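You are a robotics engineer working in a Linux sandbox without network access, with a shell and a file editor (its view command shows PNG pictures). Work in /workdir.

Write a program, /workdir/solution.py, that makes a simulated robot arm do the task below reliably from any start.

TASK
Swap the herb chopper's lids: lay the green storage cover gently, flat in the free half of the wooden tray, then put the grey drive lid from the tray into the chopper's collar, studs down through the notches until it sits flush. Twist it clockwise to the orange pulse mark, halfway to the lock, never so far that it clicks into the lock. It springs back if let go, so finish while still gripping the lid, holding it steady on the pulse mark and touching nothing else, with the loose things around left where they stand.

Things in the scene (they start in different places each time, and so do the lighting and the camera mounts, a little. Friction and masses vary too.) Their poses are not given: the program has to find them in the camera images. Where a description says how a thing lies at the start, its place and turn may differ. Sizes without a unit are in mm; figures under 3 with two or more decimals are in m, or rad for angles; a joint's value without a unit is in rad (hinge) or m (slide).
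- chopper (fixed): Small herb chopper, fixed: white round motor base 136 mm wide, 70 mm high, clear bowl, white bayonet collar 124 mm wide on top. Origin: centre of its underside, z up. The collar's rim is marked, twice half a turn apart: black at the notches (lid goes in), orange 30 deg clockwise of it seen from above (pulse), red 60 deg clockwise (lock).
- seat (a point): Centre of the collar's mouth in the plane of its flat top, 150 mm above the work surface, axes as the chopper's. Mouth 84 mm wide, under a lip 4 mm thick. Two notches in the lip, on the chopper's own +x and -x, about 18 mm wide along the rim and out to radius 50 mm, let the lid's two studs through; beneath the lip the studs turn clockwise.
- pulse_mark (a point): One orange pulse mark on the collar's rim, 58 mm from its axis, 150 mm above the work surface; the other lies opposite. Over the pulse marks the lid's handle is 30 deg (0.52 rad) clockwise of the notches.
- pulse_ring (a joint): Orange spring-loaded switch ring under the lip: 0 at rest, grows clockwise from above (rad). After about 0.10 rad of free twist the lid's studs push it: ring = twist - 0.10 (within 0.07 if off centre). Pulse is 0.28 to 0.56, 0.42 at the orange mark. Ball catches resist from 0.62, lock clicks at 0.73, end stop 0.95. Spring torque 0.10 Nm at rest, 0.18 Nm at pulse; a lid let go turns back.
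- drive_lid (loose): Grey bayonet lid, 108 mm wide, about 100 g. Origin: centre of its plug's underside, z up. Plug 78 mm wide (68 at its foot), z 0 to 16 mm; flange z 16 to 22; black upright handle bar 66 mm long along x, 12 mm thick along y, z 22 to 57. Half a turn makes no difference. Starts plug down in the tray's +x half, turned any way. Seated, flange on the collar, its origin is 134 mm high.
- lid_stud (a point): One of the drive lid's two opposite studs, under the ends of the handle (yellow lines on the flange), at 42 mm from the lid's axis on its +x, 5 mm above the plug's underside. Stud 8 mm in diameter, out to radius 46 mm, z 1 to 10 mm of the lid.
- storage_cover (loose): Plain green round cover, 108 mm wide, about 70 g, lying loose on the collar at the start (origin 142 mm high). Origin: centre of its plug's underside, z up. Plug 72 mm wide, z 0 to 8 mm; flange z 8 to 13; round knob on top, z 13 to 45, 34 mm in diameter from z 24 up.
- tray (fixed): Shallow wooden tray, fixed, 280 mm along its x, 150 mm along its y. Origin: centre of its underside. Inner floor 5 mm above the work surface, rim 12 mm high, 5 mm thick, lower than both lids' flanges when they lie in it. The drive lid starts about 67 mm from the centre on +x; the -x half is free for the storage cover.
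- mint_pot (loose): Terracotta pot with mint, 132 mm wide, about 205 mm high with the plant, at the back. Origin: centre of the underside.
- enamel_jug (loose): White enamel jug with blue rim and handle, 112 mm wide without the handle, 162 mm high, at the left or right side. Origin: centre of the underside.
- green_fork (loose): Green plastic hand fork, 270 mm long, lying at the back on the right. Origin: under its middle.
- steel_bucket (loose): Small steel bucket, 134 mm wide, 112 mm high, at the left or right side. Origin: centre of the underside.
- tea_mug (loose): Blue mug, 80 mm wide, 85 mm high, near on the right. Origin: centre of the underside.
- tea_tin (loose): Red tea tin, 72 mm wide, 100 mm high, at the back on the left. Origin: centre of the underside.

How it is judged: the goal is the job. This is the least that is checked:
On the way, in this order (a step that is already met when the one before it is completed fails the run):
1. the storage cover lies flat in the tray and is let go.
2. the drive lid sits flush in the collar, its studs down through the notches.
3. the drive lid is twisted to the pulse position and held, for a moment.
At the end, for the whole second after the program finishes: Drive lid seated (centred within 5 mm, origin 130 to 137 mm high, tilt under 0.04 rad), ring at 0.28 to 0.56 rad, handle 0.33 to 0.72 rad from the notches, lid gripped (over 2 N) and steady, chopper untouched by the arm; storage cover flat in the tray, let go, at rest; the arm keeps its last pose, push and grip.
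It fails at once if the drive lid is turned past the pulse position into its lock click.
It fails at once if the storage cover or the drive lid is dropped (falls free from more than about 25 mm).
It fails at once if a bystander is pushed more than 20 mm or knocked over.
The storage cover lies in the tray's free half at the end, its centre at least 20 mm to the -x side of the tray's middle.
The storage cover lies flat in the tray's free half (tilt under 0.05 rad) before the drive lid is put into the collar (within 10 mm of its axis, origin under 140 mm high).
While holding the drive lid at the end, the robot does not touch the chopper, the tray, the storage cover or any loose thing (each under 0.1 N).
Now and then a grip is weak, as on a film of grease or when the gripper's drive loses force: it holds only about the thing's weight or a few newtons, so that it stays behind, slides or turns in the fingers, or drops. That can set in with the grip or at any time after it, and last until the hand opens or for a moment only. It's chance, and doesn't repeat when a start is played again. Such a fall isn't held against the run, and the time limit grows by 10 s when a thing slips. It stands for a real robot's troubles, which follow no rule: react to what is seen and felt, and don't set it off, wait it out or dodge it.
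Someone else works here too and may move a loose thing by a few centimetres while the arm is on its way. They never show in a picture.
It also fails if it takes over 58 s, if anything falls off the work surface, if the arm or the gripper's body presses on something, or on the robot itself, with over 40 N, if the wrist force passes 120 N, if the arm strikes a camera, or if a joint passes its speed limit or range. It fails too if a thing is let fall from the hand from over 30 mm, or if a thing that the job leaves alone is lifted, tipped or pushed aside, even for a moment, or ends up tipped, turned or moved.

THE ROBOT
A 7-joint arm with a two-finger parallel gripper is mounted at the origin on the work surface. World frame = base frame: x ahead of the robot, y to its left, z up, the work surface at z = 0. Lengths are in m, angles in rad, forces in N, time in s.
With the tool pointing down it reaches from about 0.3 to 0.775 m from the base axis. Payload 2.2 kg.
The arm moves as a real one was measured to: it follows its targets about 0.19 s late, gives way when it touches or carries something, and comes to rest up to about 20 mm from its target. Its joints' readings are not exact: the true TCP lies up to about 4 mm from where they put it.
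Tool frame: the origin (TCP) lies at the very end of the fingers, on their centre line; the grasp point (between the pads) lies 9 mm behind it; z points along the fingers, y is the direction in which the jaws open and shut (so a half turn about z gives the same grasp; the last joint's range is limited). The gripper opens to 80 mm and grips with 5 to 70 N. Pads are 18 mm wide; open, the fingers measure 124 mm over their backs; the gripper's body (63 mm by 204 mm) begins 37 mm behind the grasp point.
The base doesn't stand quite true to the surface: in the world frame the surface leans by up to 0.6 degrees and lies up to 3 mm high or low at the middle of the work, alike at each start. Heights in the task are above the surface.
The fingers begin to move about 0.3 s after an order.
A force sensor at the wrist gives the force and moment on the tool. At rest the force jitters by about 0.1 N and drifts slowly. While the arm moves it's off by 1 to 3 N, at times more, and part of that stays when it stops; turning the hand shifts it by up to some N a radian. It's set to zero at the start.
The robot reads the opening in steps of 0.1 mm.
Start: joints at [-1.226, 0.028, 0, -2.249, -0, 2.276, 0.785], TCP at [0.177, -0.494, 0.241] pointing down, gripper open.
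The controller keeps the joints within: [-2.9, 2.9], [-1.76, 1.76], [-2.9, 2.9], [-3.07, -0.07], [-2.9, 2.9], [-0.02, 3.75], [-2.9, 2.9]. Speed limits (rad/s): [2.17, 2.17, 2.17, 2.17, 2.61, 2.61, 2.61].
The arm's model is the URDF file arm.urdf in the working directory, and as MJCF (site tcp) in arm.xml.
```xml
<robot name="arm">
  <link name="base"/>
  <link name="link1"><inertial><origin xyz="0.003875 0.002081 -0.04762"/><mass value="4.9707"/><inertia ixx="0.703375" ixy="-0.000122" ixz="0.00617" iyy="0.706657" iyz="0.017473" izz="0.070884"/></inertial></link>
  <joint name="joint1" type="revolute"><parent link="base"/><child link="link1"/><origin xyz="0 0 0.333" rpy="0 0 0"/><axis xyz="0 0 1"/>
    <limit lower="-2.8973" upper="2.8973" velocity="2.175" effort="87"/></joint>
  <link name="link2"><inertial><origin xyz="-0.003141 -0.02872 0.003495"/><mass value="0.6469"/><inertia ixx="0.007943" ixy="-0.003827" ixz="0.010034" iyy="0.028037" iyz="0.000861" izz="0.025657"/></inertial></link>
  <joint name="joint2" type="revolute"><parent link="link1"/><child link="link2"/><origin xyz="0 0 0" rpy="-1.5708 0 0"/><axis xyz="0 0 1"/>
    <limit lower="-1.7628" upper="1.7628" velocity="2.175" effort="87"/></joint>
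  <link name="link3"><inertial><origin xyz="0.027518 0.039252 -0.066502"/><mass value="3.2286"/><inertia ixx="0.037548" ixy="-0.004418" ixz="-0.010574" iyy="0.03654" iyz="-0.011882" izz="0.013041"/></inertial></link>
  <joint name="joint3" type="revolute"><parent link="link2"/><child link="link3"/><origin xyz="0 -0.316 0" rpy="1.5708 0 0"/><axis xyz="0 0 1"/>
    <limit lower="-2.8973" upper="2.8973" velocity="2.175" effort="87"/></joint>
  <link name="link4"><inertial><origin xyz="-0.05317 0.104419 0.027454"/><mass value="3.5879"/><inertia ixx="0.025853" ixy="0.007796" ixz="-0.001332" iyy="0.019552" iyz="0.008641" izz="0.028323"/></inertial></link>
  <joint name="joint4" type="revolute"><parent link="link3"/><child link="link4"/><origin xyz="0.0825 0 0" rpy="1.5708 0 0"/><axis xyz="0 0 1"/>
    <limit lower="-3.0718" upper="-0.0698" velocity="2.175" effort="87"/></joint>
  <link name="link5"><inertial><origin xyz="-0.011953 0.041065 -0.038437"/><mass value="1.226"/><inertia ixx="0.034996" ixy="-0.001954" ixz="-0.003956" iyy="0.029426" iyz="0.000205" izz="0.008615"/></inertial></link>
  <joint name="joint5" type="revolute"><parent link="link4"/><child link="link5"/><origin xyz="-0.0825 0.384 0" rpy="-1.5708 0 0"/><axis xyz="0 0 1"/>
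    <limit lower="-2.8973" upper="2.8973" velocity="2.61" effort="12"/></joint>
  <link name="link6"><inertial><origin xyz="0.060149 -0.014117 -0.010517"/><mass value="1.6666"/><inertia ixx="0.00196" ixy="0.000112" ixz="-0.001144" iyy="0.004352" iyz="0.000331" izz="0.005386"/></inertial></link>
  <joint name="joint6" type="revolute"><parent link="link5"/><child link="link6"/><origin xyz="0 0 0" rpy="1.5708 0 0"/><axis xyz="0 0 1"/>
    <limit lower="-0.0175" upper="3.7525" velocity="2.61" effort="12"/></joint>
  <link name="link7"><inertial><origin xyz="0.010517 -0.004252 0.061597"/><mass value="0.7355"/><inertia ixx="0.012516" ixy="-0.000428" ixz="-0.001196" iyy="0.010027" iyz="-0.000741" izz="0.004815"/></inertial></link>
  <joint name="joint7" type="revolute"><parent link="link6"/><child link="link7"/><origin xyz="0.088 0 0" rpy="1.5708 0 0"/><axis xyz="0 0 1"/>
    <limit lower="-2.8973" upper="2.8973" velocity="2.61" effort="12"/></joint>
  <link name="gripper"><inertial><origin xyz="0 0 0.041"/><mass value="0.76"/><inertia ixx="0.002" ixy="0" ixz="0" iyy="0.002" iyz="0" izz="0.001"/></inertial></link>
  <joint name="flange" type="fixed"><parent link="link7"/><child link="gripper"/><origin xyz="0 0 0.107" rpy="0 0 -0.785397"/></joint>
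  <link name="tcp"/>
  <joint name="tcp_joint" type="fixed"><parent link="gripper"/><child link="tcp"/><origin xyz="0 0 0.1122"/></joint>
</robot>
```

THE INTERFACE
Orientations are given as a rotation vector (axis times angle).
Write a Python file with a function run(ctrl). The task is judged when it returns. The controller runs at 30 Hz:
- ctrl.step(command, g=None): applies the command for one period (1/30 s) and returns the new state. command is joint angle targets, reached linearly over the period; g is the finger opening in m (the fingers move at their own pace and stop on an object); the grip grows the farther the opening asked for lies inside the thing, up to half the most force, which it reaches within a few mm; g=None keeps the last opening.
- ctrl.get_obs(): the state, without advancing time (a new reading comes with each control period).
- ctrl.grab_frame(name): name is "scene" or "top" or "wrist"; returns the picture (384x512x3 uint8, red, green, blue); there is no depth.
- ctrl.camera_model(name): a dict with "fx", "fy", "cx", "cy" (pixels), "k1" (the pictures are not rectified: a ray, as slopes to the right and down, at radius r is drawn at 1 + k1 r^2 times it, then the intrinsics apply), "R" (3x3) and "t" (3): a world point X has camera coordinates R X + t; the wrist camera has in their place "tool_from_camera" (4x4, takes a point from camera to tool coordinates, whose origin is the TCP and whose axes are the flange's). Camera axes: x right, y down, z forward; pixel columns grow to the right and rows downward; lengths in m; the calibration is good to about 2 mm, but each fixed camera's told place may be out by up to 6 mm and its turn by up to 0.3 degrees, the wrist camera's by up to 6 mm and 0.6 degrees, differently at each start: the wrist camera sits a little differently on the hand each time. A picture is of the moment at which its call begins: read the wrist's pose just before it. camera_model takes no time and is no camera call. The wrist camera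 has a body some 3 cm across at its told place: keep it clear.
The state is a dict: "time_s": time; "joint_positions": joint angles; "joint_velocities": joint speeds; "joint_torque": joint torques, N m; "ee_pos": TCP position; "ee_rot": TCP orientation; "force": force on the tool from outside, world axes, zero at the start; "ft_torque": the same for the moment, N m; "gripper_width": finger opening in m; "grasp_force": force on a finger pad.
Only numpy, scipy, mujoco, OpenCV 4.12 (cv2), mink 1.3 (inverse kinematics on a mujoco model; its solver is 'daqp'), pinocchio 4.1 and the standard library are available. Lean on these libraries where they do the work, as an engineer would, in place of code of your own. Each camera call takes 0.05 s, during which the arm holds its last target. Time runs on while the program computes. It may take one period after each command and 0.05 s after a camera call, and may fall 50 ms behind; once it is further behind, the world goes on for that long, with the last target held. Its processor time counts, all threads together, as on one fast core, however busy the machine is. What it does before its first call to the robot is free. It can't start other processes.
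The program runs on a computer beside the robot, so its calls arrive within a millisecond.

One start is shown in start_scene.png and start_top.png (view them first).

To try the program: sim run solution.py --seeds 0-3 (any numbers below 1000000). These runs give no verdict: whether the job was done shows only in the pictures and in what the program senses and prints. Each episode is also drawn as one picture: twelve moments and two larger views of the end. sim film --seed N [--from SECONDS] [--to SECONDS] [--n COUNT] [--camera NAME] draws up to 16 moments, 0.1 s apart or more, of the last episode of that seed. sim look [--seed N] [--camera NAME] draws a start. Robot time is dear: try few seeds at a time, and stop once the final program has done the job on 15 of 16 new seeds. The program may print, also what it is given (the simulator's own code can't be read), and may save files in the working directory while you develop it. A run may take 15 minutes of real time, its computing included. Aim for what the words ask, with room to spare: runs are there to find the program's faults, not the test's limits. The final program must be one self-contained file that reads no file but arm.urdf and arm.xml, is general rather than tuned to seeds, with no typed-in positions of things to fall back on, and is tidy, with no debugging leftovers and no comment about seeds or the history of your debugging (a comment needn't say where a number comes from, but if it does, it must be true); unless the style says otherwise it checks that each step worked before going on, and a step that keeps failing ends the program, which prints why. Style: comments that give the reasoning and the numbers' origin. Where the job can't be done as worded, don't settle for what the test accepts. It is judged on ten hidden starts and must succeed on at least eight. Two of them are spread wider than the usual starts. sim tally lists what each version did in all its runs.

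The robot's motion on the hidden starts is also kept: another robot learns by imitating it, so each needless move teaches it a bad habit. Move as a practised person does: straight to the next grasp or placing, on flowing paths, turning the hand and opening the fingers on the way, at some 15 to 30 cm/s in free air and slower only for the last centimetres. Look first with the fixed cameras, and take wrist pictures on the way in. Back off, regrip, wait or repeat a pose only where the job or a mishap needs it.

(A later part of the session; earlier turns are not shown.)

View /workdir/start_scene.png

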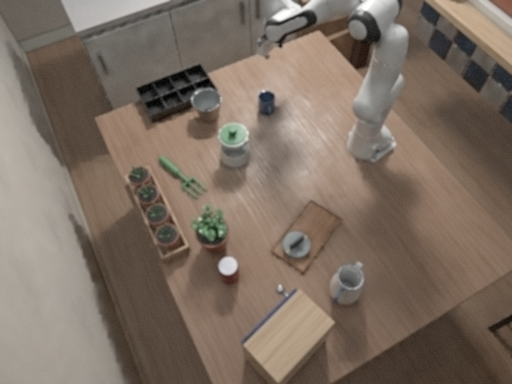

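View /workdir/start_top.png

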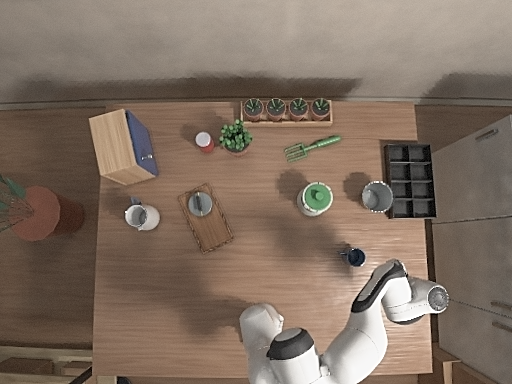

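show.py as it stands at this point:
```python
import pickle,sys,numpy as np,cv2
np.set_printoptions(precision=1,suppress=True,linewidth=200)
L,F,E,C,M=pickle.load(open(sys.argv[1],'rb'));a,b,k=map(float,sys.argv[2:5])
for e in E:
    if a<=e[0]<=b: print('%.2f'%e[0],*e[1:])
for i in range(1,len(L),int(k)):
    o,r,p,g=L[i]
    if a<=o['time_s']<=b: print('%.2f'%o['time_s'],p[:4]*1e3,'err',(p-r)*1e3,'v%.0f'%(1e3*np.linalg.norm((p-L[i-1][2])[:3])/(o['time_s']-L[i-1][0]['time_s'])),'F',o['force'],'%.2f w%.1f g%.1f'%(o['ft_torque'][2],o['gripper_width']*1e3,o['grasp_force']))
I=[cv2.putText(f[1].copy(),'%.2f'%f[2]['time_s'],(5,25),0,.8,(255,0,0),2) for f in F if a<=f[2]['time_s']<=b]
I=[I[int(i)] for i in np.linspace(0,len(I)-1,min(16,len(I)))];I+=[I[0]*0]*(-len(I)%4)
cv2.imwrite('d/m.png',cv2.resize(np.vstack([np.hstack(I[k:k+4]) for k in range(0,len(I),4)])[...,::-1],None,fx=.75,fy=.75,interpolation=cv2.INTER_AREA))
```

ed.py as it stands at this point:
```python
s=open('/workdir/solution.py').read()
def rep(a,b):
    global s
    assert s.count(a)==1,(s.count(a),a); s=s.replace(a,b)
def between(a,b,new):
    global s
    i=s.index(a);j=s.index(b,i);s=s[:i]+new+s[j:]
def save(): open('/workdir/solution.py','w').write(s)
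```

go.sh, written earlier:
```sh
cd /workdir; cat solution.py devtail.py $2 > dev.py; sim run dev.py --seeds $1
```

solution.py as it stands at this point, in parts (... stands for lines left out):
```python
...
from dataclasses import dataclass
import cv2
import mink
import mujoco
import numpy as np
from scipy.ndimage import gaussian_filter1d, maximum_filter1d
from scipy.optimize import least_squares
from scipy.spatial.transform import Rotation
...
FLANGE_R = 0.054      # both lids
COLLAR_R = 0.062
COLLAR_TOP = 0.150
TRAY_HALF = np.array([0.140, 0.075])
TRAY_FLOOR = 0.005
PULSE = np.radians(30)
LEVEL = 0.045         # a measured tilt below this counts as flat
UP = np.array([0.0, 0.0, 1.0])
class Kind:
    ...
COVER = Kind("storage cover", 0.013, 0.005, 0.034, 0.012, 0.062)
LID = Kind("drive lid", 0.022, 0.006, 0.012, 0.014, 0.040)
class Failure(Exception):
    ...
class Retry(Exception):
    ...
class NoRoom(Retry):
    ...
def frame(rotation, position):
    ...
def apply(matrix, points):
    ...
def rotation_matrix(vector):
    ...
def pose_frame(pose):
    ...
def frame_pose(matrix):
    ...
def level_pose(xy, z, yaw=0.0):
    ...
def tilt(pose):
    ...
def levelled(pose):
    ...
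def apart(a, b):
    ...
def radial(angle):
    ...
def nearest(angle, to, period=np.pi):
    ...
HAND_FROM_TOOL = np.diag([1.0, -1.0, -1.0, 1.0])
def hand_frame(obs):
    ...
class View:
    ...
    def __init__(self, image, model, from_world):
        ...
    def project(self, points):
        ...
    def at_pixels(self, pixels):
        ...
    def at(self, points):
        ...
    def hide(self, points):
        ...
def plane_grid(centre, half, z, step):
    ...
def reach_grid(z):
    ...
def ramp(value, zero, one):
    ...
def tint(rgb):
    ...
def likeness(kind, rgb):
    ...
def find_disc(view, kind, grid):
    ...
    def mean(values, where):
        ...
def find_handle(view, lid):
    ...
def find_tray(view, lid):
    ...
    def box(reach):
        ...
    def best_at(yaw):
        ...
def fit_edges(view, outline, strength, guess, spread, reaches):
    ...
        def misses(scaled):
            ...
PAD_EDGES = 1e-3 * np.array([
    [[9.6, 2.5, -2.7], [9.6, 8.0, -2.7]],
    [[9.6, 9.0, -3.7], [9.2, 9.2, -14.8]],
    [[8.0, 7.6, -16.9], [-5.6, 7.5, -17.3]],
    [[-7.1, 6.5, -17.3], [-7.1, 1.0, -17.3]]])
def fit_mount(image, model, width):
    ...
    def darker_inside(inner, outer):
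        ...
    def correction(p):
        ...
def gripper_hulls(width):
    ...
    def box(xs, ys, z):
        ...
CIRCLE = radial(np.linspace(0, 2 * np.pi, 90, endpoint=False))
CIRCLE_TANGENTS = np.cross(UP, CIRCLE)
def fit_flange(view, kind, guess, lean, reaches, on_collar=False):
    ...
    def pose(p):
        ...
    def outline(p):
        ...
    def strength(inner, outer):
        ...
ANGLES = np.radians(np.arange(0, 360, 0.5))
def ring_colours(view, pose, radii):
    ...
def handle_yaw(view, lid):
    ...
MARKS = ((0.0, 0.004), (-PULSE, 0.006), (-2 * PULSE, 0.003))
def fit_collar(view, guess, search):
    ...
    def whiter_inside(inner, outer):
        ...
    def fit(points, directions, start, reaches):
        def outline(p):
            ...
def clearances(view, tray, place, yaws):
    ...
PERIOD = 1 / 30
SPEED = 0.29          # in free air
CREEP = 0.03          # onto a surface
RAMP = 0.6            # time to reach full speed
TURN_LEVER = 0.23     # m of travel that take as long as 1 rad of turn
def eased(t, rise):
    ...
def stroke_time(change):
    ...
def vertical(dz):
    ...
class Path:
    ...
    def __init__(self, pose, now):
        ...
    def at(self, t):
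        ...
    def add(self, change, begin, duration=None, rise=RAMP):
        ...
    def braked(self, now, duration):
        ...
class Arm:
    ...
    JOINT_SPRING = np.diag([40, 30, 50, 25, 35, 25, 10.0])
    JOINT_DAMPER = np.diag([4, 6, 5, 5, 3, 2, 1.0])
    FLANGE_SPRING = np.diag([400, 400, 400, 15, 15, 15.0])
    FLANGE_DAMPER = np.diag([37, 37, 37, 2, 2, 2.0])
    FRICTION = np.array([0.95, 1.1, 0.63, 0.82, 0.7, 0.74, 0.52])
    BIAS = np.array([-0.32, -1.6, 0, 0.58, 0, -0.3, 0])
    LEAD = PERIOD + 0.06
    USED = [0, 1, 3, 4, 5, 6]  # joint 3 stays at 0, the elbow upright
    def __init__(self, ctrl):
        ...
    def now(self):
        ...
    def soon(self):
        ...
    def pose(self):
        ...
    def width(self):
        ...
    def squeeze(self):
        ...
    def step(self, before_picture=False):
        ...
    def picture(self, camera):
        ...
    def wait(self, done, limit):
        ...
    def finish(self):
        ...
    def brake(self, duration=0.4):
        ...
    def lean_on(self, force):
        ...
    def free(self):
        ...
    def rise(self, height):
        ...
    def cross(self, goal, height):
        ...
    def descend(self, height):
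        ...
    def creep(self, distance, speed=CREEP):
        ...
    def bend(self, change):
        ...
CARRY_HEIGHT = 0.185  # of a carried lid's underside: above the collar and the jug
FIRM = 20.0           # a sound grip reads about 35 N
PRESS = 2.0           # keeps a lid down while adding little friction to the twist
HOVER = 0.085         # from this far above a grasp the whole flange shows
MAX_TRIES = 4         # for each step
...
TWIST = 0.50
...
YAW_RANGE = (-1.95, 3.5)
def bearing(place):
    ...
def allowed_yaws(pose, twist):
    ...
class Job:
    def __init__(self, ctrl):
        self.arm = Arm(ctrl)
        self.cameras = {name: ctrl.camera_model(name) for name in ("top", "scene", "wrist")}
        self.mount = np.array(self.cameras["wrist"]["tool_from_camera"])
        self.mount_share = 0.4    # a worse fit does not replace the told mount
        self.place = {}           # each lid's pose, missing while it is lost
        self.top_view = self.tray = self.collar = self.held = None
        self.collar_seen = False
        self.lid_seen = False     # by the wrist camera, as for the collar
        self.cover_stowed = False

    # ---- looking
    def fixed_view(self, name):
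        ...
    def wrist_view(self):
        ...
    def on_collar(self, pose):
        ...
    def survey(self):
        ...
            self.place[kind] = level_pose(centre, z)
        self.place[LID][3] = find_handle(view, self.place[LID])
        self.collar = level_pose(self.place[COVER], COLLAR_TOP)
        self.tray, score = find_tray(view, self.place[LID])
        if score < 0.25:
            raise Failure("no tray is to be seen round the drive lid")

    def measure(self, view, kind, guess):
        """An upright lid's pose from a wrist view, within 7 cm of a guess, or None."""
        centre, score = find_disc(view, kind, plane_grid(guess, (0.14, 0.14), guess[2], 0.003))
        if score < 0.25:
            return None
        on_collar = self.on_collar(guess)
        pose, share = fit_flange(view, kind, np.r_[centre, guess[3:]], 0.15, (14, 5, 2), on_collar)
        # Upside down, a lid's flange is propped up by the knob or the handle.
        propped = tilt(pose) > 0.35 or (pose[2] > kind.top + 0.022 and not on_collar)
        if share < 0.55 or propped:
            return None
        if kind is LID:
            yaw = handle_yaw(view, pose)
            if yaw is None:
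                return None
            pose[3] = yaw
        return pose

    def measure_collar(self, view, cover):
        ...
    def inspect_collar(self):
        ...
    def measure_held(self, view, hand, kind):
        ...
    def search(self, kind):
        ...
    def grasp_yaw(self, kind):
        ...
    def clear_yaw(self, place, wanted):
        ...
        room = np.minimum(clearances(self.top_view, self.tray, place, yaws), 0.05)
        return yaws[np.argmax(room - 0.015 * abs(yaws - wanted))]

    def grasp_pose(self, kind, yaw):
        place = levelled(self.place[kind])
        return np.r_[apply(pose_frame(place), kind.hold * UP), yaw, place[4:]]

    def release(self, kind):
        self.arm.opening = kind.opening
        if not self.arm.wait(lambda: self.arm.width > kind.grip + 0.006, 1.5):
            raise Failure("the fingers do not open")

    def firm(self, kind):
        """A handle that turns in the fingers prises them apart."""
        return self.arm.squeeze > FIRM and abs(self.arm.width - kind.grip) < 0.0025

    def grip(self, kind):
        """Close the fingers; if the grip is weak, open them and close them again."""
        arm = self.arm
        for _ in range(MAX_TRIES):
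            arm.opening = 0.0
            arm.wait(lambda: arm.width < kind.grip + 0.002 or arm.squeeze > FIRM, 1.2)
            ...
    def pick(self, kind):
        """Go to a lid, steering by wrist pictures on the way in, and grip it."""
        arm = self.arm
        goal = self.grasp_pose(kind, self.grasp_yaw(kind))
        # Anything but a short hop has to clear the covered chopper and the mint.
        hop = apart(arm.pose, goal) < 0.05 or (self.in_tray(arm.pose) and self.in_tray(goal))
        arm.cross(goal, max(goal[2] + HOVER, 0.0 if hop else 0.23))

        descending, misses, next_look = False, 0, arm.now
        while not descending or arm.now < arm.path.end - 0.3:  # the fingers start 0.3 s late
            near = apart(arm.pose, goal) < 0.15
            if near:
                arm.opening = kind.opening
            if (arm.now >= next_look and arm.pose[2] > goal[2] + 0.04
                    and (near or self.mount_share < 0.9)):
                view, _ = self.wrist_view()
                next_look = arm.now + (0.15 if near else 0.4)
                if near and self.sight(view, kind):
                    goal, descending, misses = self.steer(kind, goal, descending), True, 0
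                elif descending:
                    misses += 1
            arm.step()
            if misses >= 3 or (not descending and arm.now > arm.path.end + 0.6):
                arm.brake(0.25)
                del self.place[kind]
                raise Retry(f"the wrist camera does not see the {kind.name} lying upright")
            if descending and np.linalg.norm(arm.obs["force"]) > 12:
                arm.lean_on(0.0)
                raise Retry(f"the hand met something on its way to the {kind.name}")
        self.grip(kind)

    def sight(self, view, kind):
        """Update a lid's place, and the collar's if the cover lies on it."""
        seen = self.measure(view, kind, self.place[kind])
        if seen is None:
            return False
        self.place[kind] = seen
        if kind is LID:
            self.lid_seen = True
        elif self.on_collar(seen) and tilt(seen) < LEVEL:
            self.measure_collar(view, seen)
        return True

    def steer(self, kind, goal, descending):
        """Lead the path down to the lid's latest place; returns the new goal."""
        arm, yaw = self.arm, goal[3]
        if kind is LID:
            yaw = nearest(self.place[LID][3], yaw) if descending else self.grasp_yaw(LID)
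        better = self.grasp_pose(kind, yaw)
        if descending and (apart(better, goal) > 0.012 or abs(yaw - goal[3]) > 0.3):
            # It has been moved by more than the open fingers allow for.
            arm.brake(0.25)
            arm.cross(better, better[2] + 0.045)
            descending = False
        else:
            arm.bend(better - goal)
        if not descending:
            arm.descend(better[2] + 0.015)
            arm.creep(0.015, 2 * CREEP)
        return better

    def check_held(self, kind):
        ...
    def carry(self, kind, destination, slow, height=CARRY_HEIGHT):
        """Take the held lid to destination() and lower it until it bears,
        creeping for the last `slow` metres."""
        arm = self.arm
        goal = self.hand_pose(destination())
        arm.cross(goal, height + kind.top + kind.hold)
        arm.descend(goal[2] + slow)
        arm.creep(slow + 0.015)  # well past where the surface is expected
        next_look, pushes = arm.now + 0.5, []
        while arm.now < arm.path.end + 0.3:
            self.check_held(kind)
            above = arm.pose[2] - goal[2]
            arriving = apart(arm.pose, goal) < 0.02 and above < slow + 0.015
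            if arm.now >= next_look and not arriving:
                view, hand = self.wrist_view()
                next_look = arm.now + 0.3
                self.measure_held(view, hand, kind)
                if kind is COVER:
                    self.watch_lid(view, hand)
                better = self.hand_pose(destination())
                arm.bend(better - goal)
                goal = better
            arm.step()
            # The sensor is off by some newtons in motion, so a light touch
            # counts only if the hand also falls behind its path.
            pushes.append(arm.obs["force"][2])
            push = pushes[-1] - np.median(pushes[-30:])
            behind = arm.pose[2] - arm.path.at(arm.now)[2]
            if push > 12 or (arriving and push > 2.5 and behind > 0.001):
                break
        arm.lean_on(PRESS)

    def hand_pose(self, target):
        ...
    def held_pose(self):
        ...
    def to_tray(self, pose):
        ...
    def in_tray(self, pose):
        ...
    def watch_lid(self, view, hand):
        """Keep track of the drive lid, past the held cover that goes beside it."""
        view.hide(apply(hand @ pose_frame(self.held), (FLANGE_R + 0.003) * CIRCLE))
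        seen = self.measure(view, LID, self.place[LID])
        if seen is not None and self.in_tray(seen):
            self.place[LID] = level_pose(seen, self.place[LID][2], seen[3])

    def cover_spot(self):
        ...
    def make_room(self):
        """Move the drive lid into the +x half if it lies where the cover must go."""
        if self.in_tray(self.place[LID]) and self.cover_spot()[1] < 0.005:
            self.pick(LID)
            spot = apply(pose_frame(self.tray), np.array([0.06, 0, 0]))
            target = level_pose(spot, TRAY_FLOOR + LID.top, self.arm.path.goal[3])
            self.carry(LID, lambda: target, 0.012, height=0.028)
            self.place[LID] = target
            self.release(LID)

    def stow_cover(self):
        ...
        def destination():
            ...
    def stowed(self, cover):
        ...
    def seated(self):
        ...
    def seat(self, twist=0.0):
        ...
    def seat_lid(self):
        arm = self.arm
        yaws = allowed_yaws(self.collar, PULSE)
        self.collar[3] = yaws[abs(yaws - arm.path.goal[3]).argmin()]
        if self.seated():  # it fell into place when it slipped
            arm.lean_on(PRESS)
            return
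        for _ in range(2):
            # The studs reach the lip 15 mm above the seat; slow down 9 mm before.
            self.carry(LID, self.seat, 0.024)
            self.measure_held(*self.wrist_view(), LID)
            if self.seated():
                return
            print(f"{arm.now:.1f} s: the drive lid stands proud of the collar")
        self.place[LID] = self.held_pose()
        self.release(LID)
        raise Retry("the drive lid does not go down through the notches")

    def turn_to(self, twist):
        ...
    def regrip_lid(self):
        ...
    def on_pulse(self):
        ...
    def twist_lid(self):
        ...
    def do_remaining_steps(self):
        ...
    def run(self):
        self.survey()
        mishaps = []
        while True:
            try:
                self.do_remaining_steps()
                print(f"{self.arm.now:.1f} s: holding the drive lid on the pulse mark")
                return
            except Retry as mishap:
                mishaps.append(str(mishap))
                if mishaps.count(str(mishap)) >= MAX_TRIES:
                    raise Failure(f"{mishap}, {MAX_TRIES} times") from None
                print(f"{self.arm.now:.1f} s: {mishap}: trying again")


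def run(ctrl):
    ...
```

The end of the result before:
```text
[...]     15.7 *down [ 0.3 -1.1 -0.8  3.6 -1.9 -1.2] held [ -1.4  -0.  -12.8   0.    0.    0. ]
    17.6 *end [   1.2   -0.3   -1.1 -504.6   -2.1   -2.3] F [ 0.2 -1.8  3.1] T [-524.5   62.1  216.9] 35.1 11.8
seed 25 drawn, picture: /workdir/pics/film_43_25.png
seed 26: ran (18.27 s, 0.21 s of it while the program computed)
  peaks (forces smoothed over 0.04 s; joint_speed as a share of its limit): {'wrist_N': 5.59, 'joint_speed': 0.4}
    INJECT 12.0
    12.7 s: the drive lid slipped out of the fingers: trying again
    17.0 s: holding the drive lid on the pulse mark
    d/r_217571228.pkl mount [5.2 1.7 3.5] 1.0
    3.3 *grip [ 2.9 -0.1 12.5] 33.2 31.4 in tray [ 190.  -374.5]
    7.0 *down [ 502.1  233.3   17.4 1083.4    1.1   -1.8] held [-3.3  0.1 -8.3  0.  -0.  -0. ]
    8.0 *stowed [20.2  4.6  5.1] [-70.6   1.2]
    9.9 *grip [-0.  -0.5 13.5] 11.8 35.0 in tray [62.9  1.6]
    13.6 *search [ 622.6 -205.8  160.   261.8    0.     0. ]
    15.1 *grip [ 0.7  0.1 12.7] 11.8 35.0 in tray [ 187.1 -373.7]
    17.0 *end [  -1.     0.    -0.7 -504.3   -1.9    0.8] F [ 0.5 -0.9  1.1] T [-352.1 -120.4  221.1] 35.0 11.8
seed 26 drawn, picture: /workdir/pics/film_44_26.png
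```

```bash
cd /workdir; python show.py d/r_217571228.pkl 1.6 4 3 | cut -c1-150; python show.py d/r_217409698.pkl 13.6 15.6 3| cut -c1-150;  python show.py d/r_217409698.pkl 3 24 1000 | grep 'held\|cover'
```

View /workdir/d/m.png

```text
1.82 meas storage cover [ 626.2 -206.7  152.3    0.   -52.8   77.8]
2.08 meas storage cover [ 625.3 -206.3  148.3    0.    15.2  150.9]
2.33 meas storage cover [ 619.7 -207.5  150.5    0.    21.4   -3.8]
2.33 collar [ 620.5 -207.3  149.9  270.4    0.     0. ]
3.33 *grip [ 2.9 -0.1 12.5] 33.2 31.4 in tray [ 190.  -374.5]
3.91 held [-3.4  0.  -8.4  0.  -0.  -0. ] True
3.91 meas drive lid None
1.68 [ 472.2 -294.3  251.9 -610. ] err [-1.6  0.3 -0.1 -4.1 -1.6 -0.7] v277 F [-0.7  0.5 -0.8] -0.01 w80.5 g0.0
1.77 [ 496.2 -278.7  251.6 -560.4] err [-1.7 -0.3 -0.4 -4.8 -1.2 -0.6] v292 F [ 0.5  0.9 -0.4] -0.01 w80.5 g0.0
1.93 [ 534.9 -252.6  251.7 -479.3] err [ 0.9  1.5 -0.3  0.7 -1.  -1.1] v316 F [-0.7  1.1 -0.3] 0.00 w80.5 g0.0
2.02 [ 560.2 -236.2  250.9 -431.2] err [ 0.4  2.5 -0.7 -0.6 -0.6 -1. ] v301 F [0.2 1.3 0.4] -0.01 w80.5 g0.0
2.17 [ 599.8 -218.5  244.3 -368.2] err [-1.   2.7 -0.1  0.9  0.5  0.4] v272 F [1.9 1.8 1. ] 0.01 w71.3 g0.0
2.27 [ 617.3 -211.   233.2 -341.9] err [ 0.7  2.   1.2  0.4  2.2 -0.7] v205 F [1.6 0.5 1.1] 0.01 w63.5 g0.0
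2.42 [ 627.9 -205.1  204.8 -321.6] err [ 2.2  2.1  0.7  2.5  5.9 -6. ] v214 F [ 2.2 -0.5  0. ] -0.01 w62.0 g0.0
2.52 [ 629.  -204.7  186.7 -317.5] err [ 2.4  1.9 -0.7  4.8  5.  -4.7] v158 F [ 1.2  1.4 -2.3] -0.01 w62.0 g0.0
2.62 [ 627.  -205.2  175.8 -318.7] err [ 2.   1.6 -1.1  3.6  5.6  9.8] v91 F [ 1.6 -0.3 -0.4] -0.00 w62.0 g0.0
2.73 [ 626.4 -206.8  169.4 -321.8] err [ 4.   0.3 -0.4  0.5  1.  16.9] v59 F [ 0.6  0.3 -0.2] -0.00 w62.0 g0.0
2.83 [ 625.8 -207.7  164.1 -323. ] err [ 5.5 -0.2 -0.6 -0.7 -1.8  6.8] v53 F [-0.3  0.1 -0.6] -0.02 w62.0 g0.0
2.92 [ 624.1 -207.7  160.6 -322.3] err [ 4.4 -0.2 -2.   0.  -1.9 -2.4] v29 F [-0.6  0.7 -0.7] -0.01 w62.0 g0.0
3.02 [ 622.6 -207.6  160.3 -322.4] err [ 2.9 -0.1 -2.2 -0.1 -1.8 -2.8] v11 F [-0.3  0.1 -0.5] -0.01 w60.9 g0.0
3.12 [ 622.7 -207.6  161.5 -322.4] err [ 3.  -0.1 -0.9 -0.1 -2.3 -4.3] v15 F [-0.1 -0.1 -0.1] 0.00 w52.8 g0.0
3.23 [ 622.9 -207.7  162.7 -322.4] err [ 3.2 -0.2  0.2 -0.1 -2.8 -5.7] v9 F [-0.   0.1 -0.2] -0.00 w42.9 g0.0
3.33 [ 622.7 -207.7  163.  -322.5] err [ 2.9 -0.1  0.5 -0.2 -2.6 -4.9] v3 F [-0.2  0.2  1.4] -0.06 w33.2 g31.4
3.42 [ 622.6 -207.7  163.  -322.5] err [ 2.9 -0.1  0.5 -0.2 -2.5 -4.8] v1 F [0.5 0.1 0.4] -0.00 w33.0 g35.0
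3.52 [ 621.6 -207.3  163.6 -322.4] err [ 1.9  0.2 -0.4 -0.2 -1.3 -1. ] v23 F [ 0.5  0.1 -2.3] -0.01 w33.0 g35.0
3.62 [ 620.1 -207.   169.  -322.7] err [ 0.4  0.6 -2.6 -0.4  0.1  3.5] v78 F [-0.2  0.4 -2.3] -0.02 w33.0 g35.0
3.73 [ 618.9 -206.8  181.  -323. ] err [-0.8  0.7 -4.2 -0.7 -0.   3.7] v138 F [-0.1  0.2 -2.9] -0.01 w33.0 g35.0
3.83 [ 617.9 -206.5  195.8 -321. ] err [-1.5  0.2 -3.5 -1.4 -0.3  3.2] v146 F [-0.9  0.6 -0.1] -0.01 w33.0 g35.0
3.98 [ 616.1 -199.8  210.9 -287.8] err [-0.8 -2.6  1.4  1.5 -1.5 -0.3] v106 F [ 0.4 -0.4 -0.7] -0.00 w33.0 g35.0
14.54 *down [  404.    230.9    13.  -1182.1     0.7    -1.2] held [-2.7 -0.1 -8.7  0.   0.  -0. ]
15.49 meas storage cover [393.4 226.2  20.5   0.  -16.4   1.9]
15.49 *stowed [ 20.5 -16.4   1.9] [-86.    0.3]
13.68 [  403.2   228.5    54.7 -1179.3] err [-1.6  0.7 -1.1  2.4 -0.4  0.6] v150 F [ 0.3 -0.  -1.2] -0.00 w33.6 g11.1
13.78 [  404.2   228.7    44.5 -1180.3] err [-0.6  0.9 -1.7  1.4  0.3 -0.5] v82 F [ 0.3 -0.  -1. ] -0.00 w33.6 g11.1
13.88 [  405.1   229.     39.1 -1180.7] err [ 0.3  1.2 -1.6  1.   0.7 -1.2] v44 F [ 0.7  0.  -0.8] -0.00 w33.6 g11.1
13.97 [  405.3   229.     36.1 -1180.8] err [ 0.5  1.2 -1.4  0.9  0.6 -1.1] v27 F [ 0.3  0.1 -0. ] -0.00 w33.6 g11.1
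14.07 [  404.8   228.8    33.5 -1180.8] err [-0.   1.  -1.   0.9  0.3 -0.6] v26 F [ 0.   0.4 -0. ] 0.00 w33.6 g11.1
14.18 [  404.3   228.4    30.9 -1181. ] err [-0.5  0.6 -0.5  0.7  0.2 -0.3] v26 F [ 0.1 -0.3 -0.4] 0.01 w33.6 g11.1
14.28 [  404.3   228.2    28.3 -1181.3] err [-0.5  0.5 -0.1  0.4  0.2 -0.3] v27 F [-0.1 -0.4 -0.6] -0.00 w33.6 g11.1
14.38 [  404.7   228.2    25.6 -1181.7] err [-0.1  0.5  0.2 -0.   0.3 -0.7] v27 F [-0.4  0.1  1.3] 0.00 w33.6 g11.1
14.47 [  405.1   228.4    23.3 -1181.9] err [ 0.3  0.6  0.9 -0.3  0.6 -1.1] v23 F [-0.4 -0.6  1.5] 0.01 w33.4 g11.1
14.57 [  405.3   228.5    21.8 -1182.2] err [ 0.2  0.1  0.1 -0.5  1.  -1.8] v8 F [-1.2 -0.6  5.3] 0.01 w33.6 g9.3
14.68 [  405.5   228.6    21.8 -1182.2] err [ 0.4  0.2  0.1 -0.5  1.2 -2.1] v1 F [-2.  -1.1  7.3] 0.01 w33.4 g11.0
14.78 [  405.5   228.6    21.8 -1182.1] err [ 0.3  0.2  0.1 -0.5  1.2 -2.1] v2 F [-2.  -1.   7.4] 0.00 w33.4 g11.1
14.88 [  405.6   228.6    21.9 -1182.2] err [ 0.5  0.2  0.2 -0.5  1.3 -2.3] v4 F [0.5 0.5 2.6] 0.00 w34.6 g2.9
14.97 [  405.7   228.7    21.9 -1182.2] err [ 0.6  0.3  0.2 -0.5  1.4 -2.4] v1 F [0.6 0.4 2.9] 0.00 w42.7 g2.3
15.07 [  405.8   228.8    22.  -1182.2] err [ 0.7  0.4  0.3 -0.5  1.5 -2.6] v1 F [0.4 0.1 2.8] -0.01 w52.5 g2.2
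15.18 [  406.    228.9    22.5 -1182.3] err [ 0.9  0.5 -0.3 -0.6  1.6 -2.9] v10 F [-0.6 -0.2 -0.5] 0.00 w60.5 g0.0
15.28 [  406.3   229.1    26.7 -1182.2] err [ 1.2  0.7 -2.2 -0.5  1.2 -2. ] v62 F [ 0.  -0.4 -1.4] -0.01 w61.8 g0.0
15.38 [  406.7   229.3    37.8 -1182.2] err [ 1.6  0.9 -4.  -0.5  1.  -1.5] v138 F [ 0.6 -0.  -1.2] -0.01 w61.9 g0.0
15.53 [  406.7   229.3    67.7 -1182.2] err [ 1.6  0.9 -4.4 -0.5  0.3  0.1] v219 F [ 0.8 -0.5 -1.3] 0.00 w62.0 g0.0
5.21 held [ -0.1  -0.  -10.9   0.   -0.   -0. ] True
5.59 held [ -0.1  -0.  -10.9   0.   -0.   -0. ] True
6.46 *down [  -28.1   467.5  -131.  -1188.5     0.2     1. ] held [ -0.1  -0.  -10.9   0.   -0.   -0. ]
9.24 meas storage cover [ 552.  -189.7  156.4    0.    79.5   22.2]
9.49 meas storage cover [ 552.5 -184.6  150.3    0.  -152.8 -148.2]
9.74 meas storage cover [ 555.4 -184.5  151.6    0.   -41.5   -5.2]
11.39 held [-2.7 -0.1 -8.7  0.  -0.  -0. ] True
11.78 held [-2.7 -0.1 -8.8  0.  -0.  -0. ] True
12.19 held [-2.7 -0.1 -8.8  0.  -0.  -0. ] True
12.61 held [-2.7 -0.1 -8.7  0.  -0.  -0. ] True
12.99 held [-2.7 -0.1 -8.7  0.  -0.  -0. ] True
13.38 held [-2.7 -0.1 -8.7  0.   0.  -0. ] True
14.54 *down [  404.    230.9    13.  -1182.1     0.7    -1.2] held [-2.7 -0.1 -8.7  0.   0.  -0. ]
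15.49 meas storage cover [393.4 226.2  20.5   0.  -16.4   1.9]
17.98 held [ -1.9  -0.1 -13.4   0.   -0.   -0. ] True
18.39 held [ -1.9   0.  -13.4   0.   -0.   -0. ] True
18.77 held [ -1.9   0.1 -13.5   0.   -0.   -0. ] True
19.16 held [ -1.9  -0.  -13.4   0.   -0.   -0. ] True
19.54 held [ -2.   -0.  -13.5   0.   -0.   -0. ] True
19.93 held [ -1.8  -0.4 -13.5   0.    0.   -0. ] True
20.31 held [ -2.    0.  -13.1   0.   -0.   -0. ] True
21.27 *down [ 0.5 -0.4 -0.2  2.8 -0.3 -1.6] held [ -2.    0.  -13.1   0.   -0.   -0. ]
21.36 held [ -1.7   0.1 -12.4   0.   -0.   -0. ] True
23.24 held [ -1.6  -0.1 -13.4   0.   -0.   -0. ] True
```

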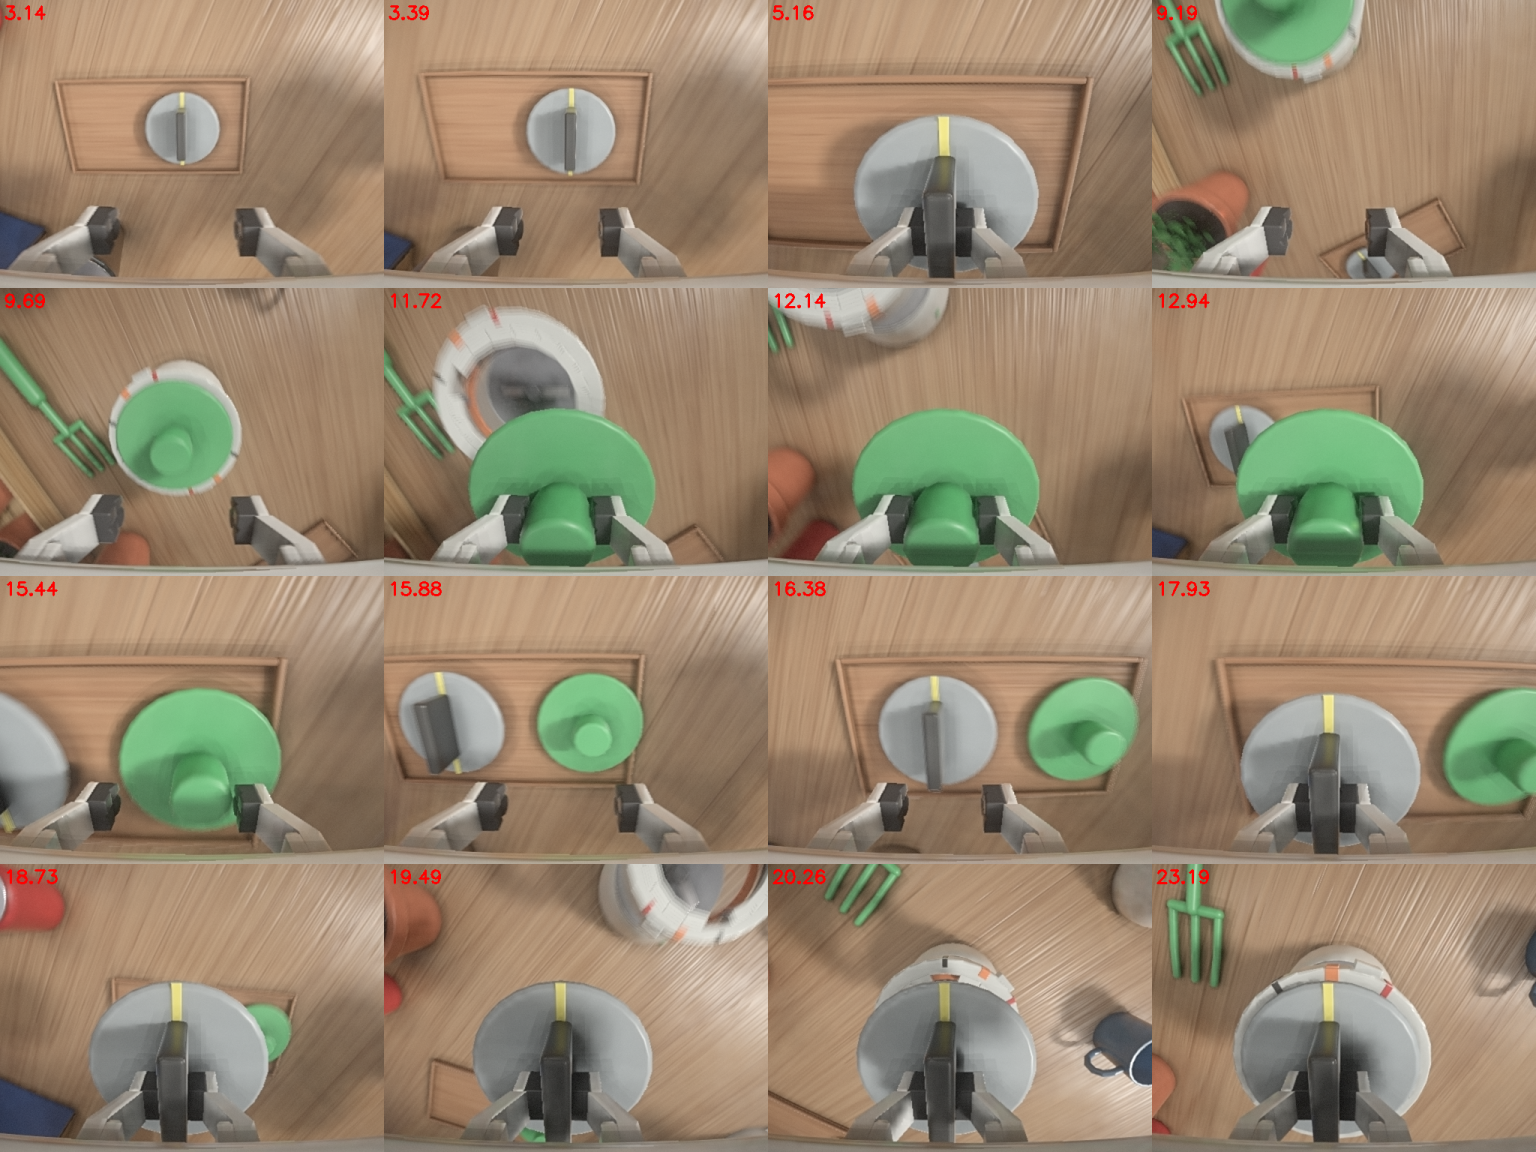

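```bash
cd /workdir; python - <<'E'
from ed import *
between("    def release(self","    def firm(",'''    def release(self, kind):
        arm = self.arm
        arm.opening = kind.opening
        # Ease up as the fingers part: tips that slid onto the flange would drag it.
        arm.free()
        arm.path.add(vertical(0.002), arm.now + 0.25, 0.25)
        if not arm.wait(lambda: arm.width > kind.grip + 0.006, 1.5):
            raise Failure("the fingers do not open")

''')
rep("        self.release(LID)\n        arm.free()\n","        self.release(LID)\n")
rep("def measure(self, view, kind, guess):","def measure(self, view, kind, guess, may_lean=True):")
rep("        pose, share = fit_flange(view, kind, np.r_[centre, guess[3:]], 0.15, (14, 5, 2), on_collar)","        pose, share = fit_flange(view, kind, np.r_[centre, guess[3:]],\n                                 0.15 if may_lean else 1e-4, (14, 5, 2), on_collar)")
rep("        seen = self.measure(view, kind, self.place[kind])\n","        # Motion blur can pass for tilt, and only a mishap leaves a lid tilted.\n        seen = self.measure(view, kind, self.place[kind], may_lean=bool(self.mishaps))\n")
rep("self.measure(view, LID, self.place[LID])","self.measure(view, LID, self.place[LID], may_lean=False)")
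rep("        mishaps = []\n","")
rep("                mishaps.append","                self.mishaps.append");rep("if mishaps.count","if self.mishaps.count")
rep("        self.cover_stowed = False\n","        self.cover_stowed = False\n        self.mishaps = []\n")
between("            if (arm.now >= next_look and arm.pose[2]","                if near and self.sight",'''            # The last picture is the sharpest: 35 mm up, with no sideways speed left.
            above = arm.pose[2] - goal[2]
            last = descending and above < 0.035 and looked_from > 0.035
            due = arm.now >= next_look and above > 0.055 and (near or self.mount_share < 0.9)
            if due or last:
                view, _ = self.wrist_view()
                next_look, looked_from = arm.now + (0.15 if near else 0.4), above
''')
rep("descending, misses, next_look = False, 0, arm.now","descending, misses, next_look, looked_from = False, 0, arm.now, np.inf")
rep("arm.cross(better, better[2] + 0.045)","arm.cross(better, better[2] + 0.06)")
rep("            if arm.now >= next_look and not arriving","            if arm.now >= next_look and not arriving")
save()
E
sh go.sh 26 | cut -c1-160; python show.py $(ls -t d/r_*|head -1) 0 11 1000 | grep -v held;  sh go.sh 100 | cut -c1-160;python show.py $(ls -t d/r_*|head -1) 8 11 1000
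cat > inj3.py <<'E'
# the lid seems to lie elsewhere until the hand is well on its way down; once it seems to block the cover's place
_m=Job.measure
def _mm(s,v,k,g,may_lean=True):
    r=_m(s,v,k,g,may_lean)
    if r is not None and k is LID:
        if s.cover_stowed and not hasattr(s,'late'):
            if apart(s.arm.pose,r)<.06 and s.arm.pose[2]<.08: s.late=1
            else: r[:2]+=[.02,.02]
        if not s.mishaps: r[:3]-=.06*radial(s.tray[3])
    return r
Job.measure=_mm
_mc=Job.measure_collar
Job.measure_collar=lambda *a:None
E
sh go.sh 27 inj3.py | cut -c1-160
```

```text
seed 26: ran (17.26 s, 0.21 s of it while the program computed)
  peaks (forces smoothed over 0.04 s; joint_speed as a share of its limit): {'wrist_N': 7.29, 'joint_speed': 0.37}
  printed:
    16.0 s: holding the drive lid on the pulse mark
    d/r_218066392.pkl mount [5.2 1.7 3.5] 1.0
    3.7 *grip [ 1.4  0.5 11.2] 33.2 31.9 in tray [ 188.2 -374.6]
    7.4 *down [ 501.6  232.9   17.5 1085.5    1.4   -1.9] held [-0.7  0.1 -8.9  0.  -0.  -0. ]
    8.4 *stowed [20.1 -6.2  7.9] [-70.3   1.2]
    10.3 *grip [ 0.3 -0.4 13.8] 11.8 35.0 in tray [61.7  2.8]
    14.0 *down [ 0.4 -1.  -1.1  1.6 -2.3 -1.4] held [  0.1   0.1 -13.2   0.    0.    0. ]
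    16.0 *end [   1.6    0.6   -0.9 -504.4   -1.8   -2.7] F [ 1.7 -1.3  1.5] T [-434.6 -324.2  211. ] 35.1 11.8
seed 26 drawn, picture: /workdir/pics/film_45_26.png
1 run
0.05 *survey [ 609.4 -203.5] [ 616.7  192.1   27.  1099.6] [ 558.3  212.8    0.  -340.3] lid in tray [62.  0.]
1.82 meas storage cover None
2.08 meas storage cover None
2.33 meas storage cover [ 620.  -208.   152.7    0.     0.     0. ]
2.33 collar [ 620.5 -207.9  152.4  270.7    0.     0. ]
2.58 meas storage cover [ 618.9 -208.6  152.8    0.     0.     0. ]
2.58 collar [ 619.  -208.2  150.8  266.6    0.     0. ]
2.83 meas storage cover [ 618.8 -208.2  151.4    0.     0.     0. ]
2.83 collar [ 619.1 -207.9  150.   270.6    0.     0. ]
3.01 meas storage cover [ 618.8 -208.   152.4    0.    -0.     0. ]
3.01 collar [ 619.5 -207.7  150.2  261.6    0.     0. ]
3.74 *grip [ 1.4  0.5 11.2] 33.2 31.9 in tray [ 188.2 -374.6]
4.33 meas drive lid None
4.71 meas drive lid None
5.09 meas drive lid [ 631.7  184.7   38.4 1012.3    0.     0. ]
5.47 meas drive lid [ 629.   188.9   38.  1012.3   -0.     0. ]
5.86 meas drive lid None
6.24 meas drive lid [ 626.5  187.    21.8 1038.5   -0.     0. ]
6.62 meas drive lid [ 627.   187.8   25.  1055.9   -0.     0. ]
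8.38 meas storage cover [502.  233.   20.1   0.   -6.2   7.9]
8.38 *stowed [20.1 -6.2  7.9] [-70.3   1.2]
8.59 meas drive lid [ 626.7  186.8   26.9 1038.5   -0.     0. ]
8.84 meas drive lid [ 627.8  186.9   25.4 1038.5    0.     0. ]
9.09 meas drive lid [ 628.7  189.6   28.  1038.5    0.     0. ]
9.34 meas drive lid [ 627.7  190.5   24.8 1021.     0.     0. ]
9.56 meas drive lid [ 626.7  190.9   24.6 1029.7    0.     0. ]
10.29 *grip [ 0.3 -0.4 13.8] 11.8 35.0 in tray [61.7  2.8]
0.38 [  177.4  -493.7   238.  -1226. ] err [ -6.7  -4.5 -11.4 -14.    0.    0. ] v1 F [-0.4 -0.  -0.5] -0.01 w80.5 g0.0
seed 100: ran (24.43 s, 0.25 s of it while the program computed)
  peaks (forces smoothed over 0.04 s; joint_speed as a share of its limit): {'wrist_N': 8.59, 'joint_speed': 0.42}
  printed:
    23.1 s: holding the drive lid on the pulse mark
    d/r_218107138.pkl mount [4.5 1.3 2.4] 1.0
    4.6 *grip [ 0.7  1.1 13. ] 11.8 35.0 in tray [-33.7   3.7]
    6.5 *down [  -27.5   467.9  -129.7 -1189.3     1.     -0.6] held [  0.2  -0.  -11.9   0.   -0.   -0. ]
    10.8 *grip [ 0.7 -1.2 10.9] 33.2 33.6 in tray [ -97.  -441.9]
    14.4 *down [  404.8   233.     17.7 -1178.1     0.8    -1.6] held [-0.6 -0.2 -8.   0.  -0.  -0. ]
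    15.3 *stowed [ 20.7 -14.7  12. ] [-74.2   0.5]
    17.2 *grip [ 0.1 -0.5 13.8] 11.9 34.9 in tray [53.3 -4.2]
    21.1 *down [ 0.4 -1.   0.2  2.9 -1.  -1.4] held [ -1.    0.1 -12.1   0.   -0.   -0. ]
    23.1 *end [   1.3   -0.8    0.3 -504.6   -1.4   -2.4] F [ 0.6 -1.2  1.7] T [-338.6  -43.   178.1] 34.9 11.8
seed 100 drawn, picture: /workdir/pics/film_46_100.png
1 run
9.28 meas storage cover [ 552.3 -189.3  154.9    0.     0.     0. ]
9.28 collar [ 551.3 -188.9  150.     0.     0.     0. ]
9.53 meas storage cover [ 554.3 -187.2  152.6    0.    -0.    -0. ]
9.53 collar [ 553.5 -187.5  153.1 2469.     0.     0. ]
9.78 meas storage cover [ 555.7 -184.4  150.9    0.    -0.    -0. ]
9.78 collar [ 554.7 -184.4  150.3 2478.6    0.     0. ]
10.03 meas storage cover [ 556.2 -182.2  152.1    0.    -0.     0. ]
10.03 collar [ 555.4 -183.   150.  2489.4    0.     0. ]
10.77 *grip [ 0.7 -1.2 10.9] 33.2 33.6 in tray [ -97.  -441.9]
seed 27: ran (38.25 s, 0.27 s of it while the program computed)
  peaks (forces smoothed over 0.04 s; joint_speed as a share of its limit): {'wrist_N': 19.03, 'joint_speed': 0.77}
  printed:
    8.2 s: the drive lid has been moved into the cover's place: trying again
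    27.7 s: the drive lid stands proud of the collar
    28.9 s: the drive lid stands proud of the collar
    29.4 s: the drive lid does not go down through the notches: trying again
    30.9 s: the wrist camera does not see the drive lid lying upright: trying again
    32.7 s: the wrist camera does not see the drive lid lying upright: trying again
    35.0 s: the wrist camera does not see the drive lid lying upright: trying again
    d/r_218164967.pkl mount [ 1.  -2.6 -0.6] 0.94
    4.2 *grip [ 0.8  1.4 11.2] 33.2 33.7 in tray [ 35.4 245.1]
    7.8 *down [652.1 113.4 153.7 167.5   1.   -0.4] held [ -1.   -0.1 -10.8   0.   -0.   -0. ]
    11.4 *grip [-0.2 -0.7 13.8] 11.8 35.0 in tray [68.8 -0.4]
    12.5 *down [ -51.  -238.1 -130.   759.9   -0.4    1.2] held [  0.   0. -14.   0.   0.   0.]
    16.1 *grip [ 0.8  1.5 11.4] 33.2 31.8 in tray [ 38.  245.2]
    19.1 *down [476.6 -88.3  17.3 766.1  -0.8  -1.8] held [ -1.5   0.2 -11.3   0.   -0.   -0. ]
    20.0 *stowed [17.6 -1.3 -3.1] [-70.6  -0.4]
    25.0 *grip [ 0.2 -0.9 13.8] 11.8 35.0 in tray [73.1 24.5]
    27.6 *down [ 0.7  1.8 14.5 -4.4 -0.3 -0.4] held [  0.   0. -14.   0.   0.   0.]
    28.8 *down [-0.1  0.5 14.4  0.3 -0.2 -0.7] held [  0.   0. -14.   0.   0.   0.]
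    31.3 *search [ 615.1  122.7  160.  3036.9    0.     0. ]
    33.6 *search [ 658.4  112.5  160.  2670.4    0.     0. ]
    35.4 *search [ 661.8  107.5  160.  2670.4    0.     0. ]
    giving up: the wrist camera does not see the drive lid lying upright, 4 times
seed 27 drawn, picture: /workdir/pics/film_47_27.png
1 run
```

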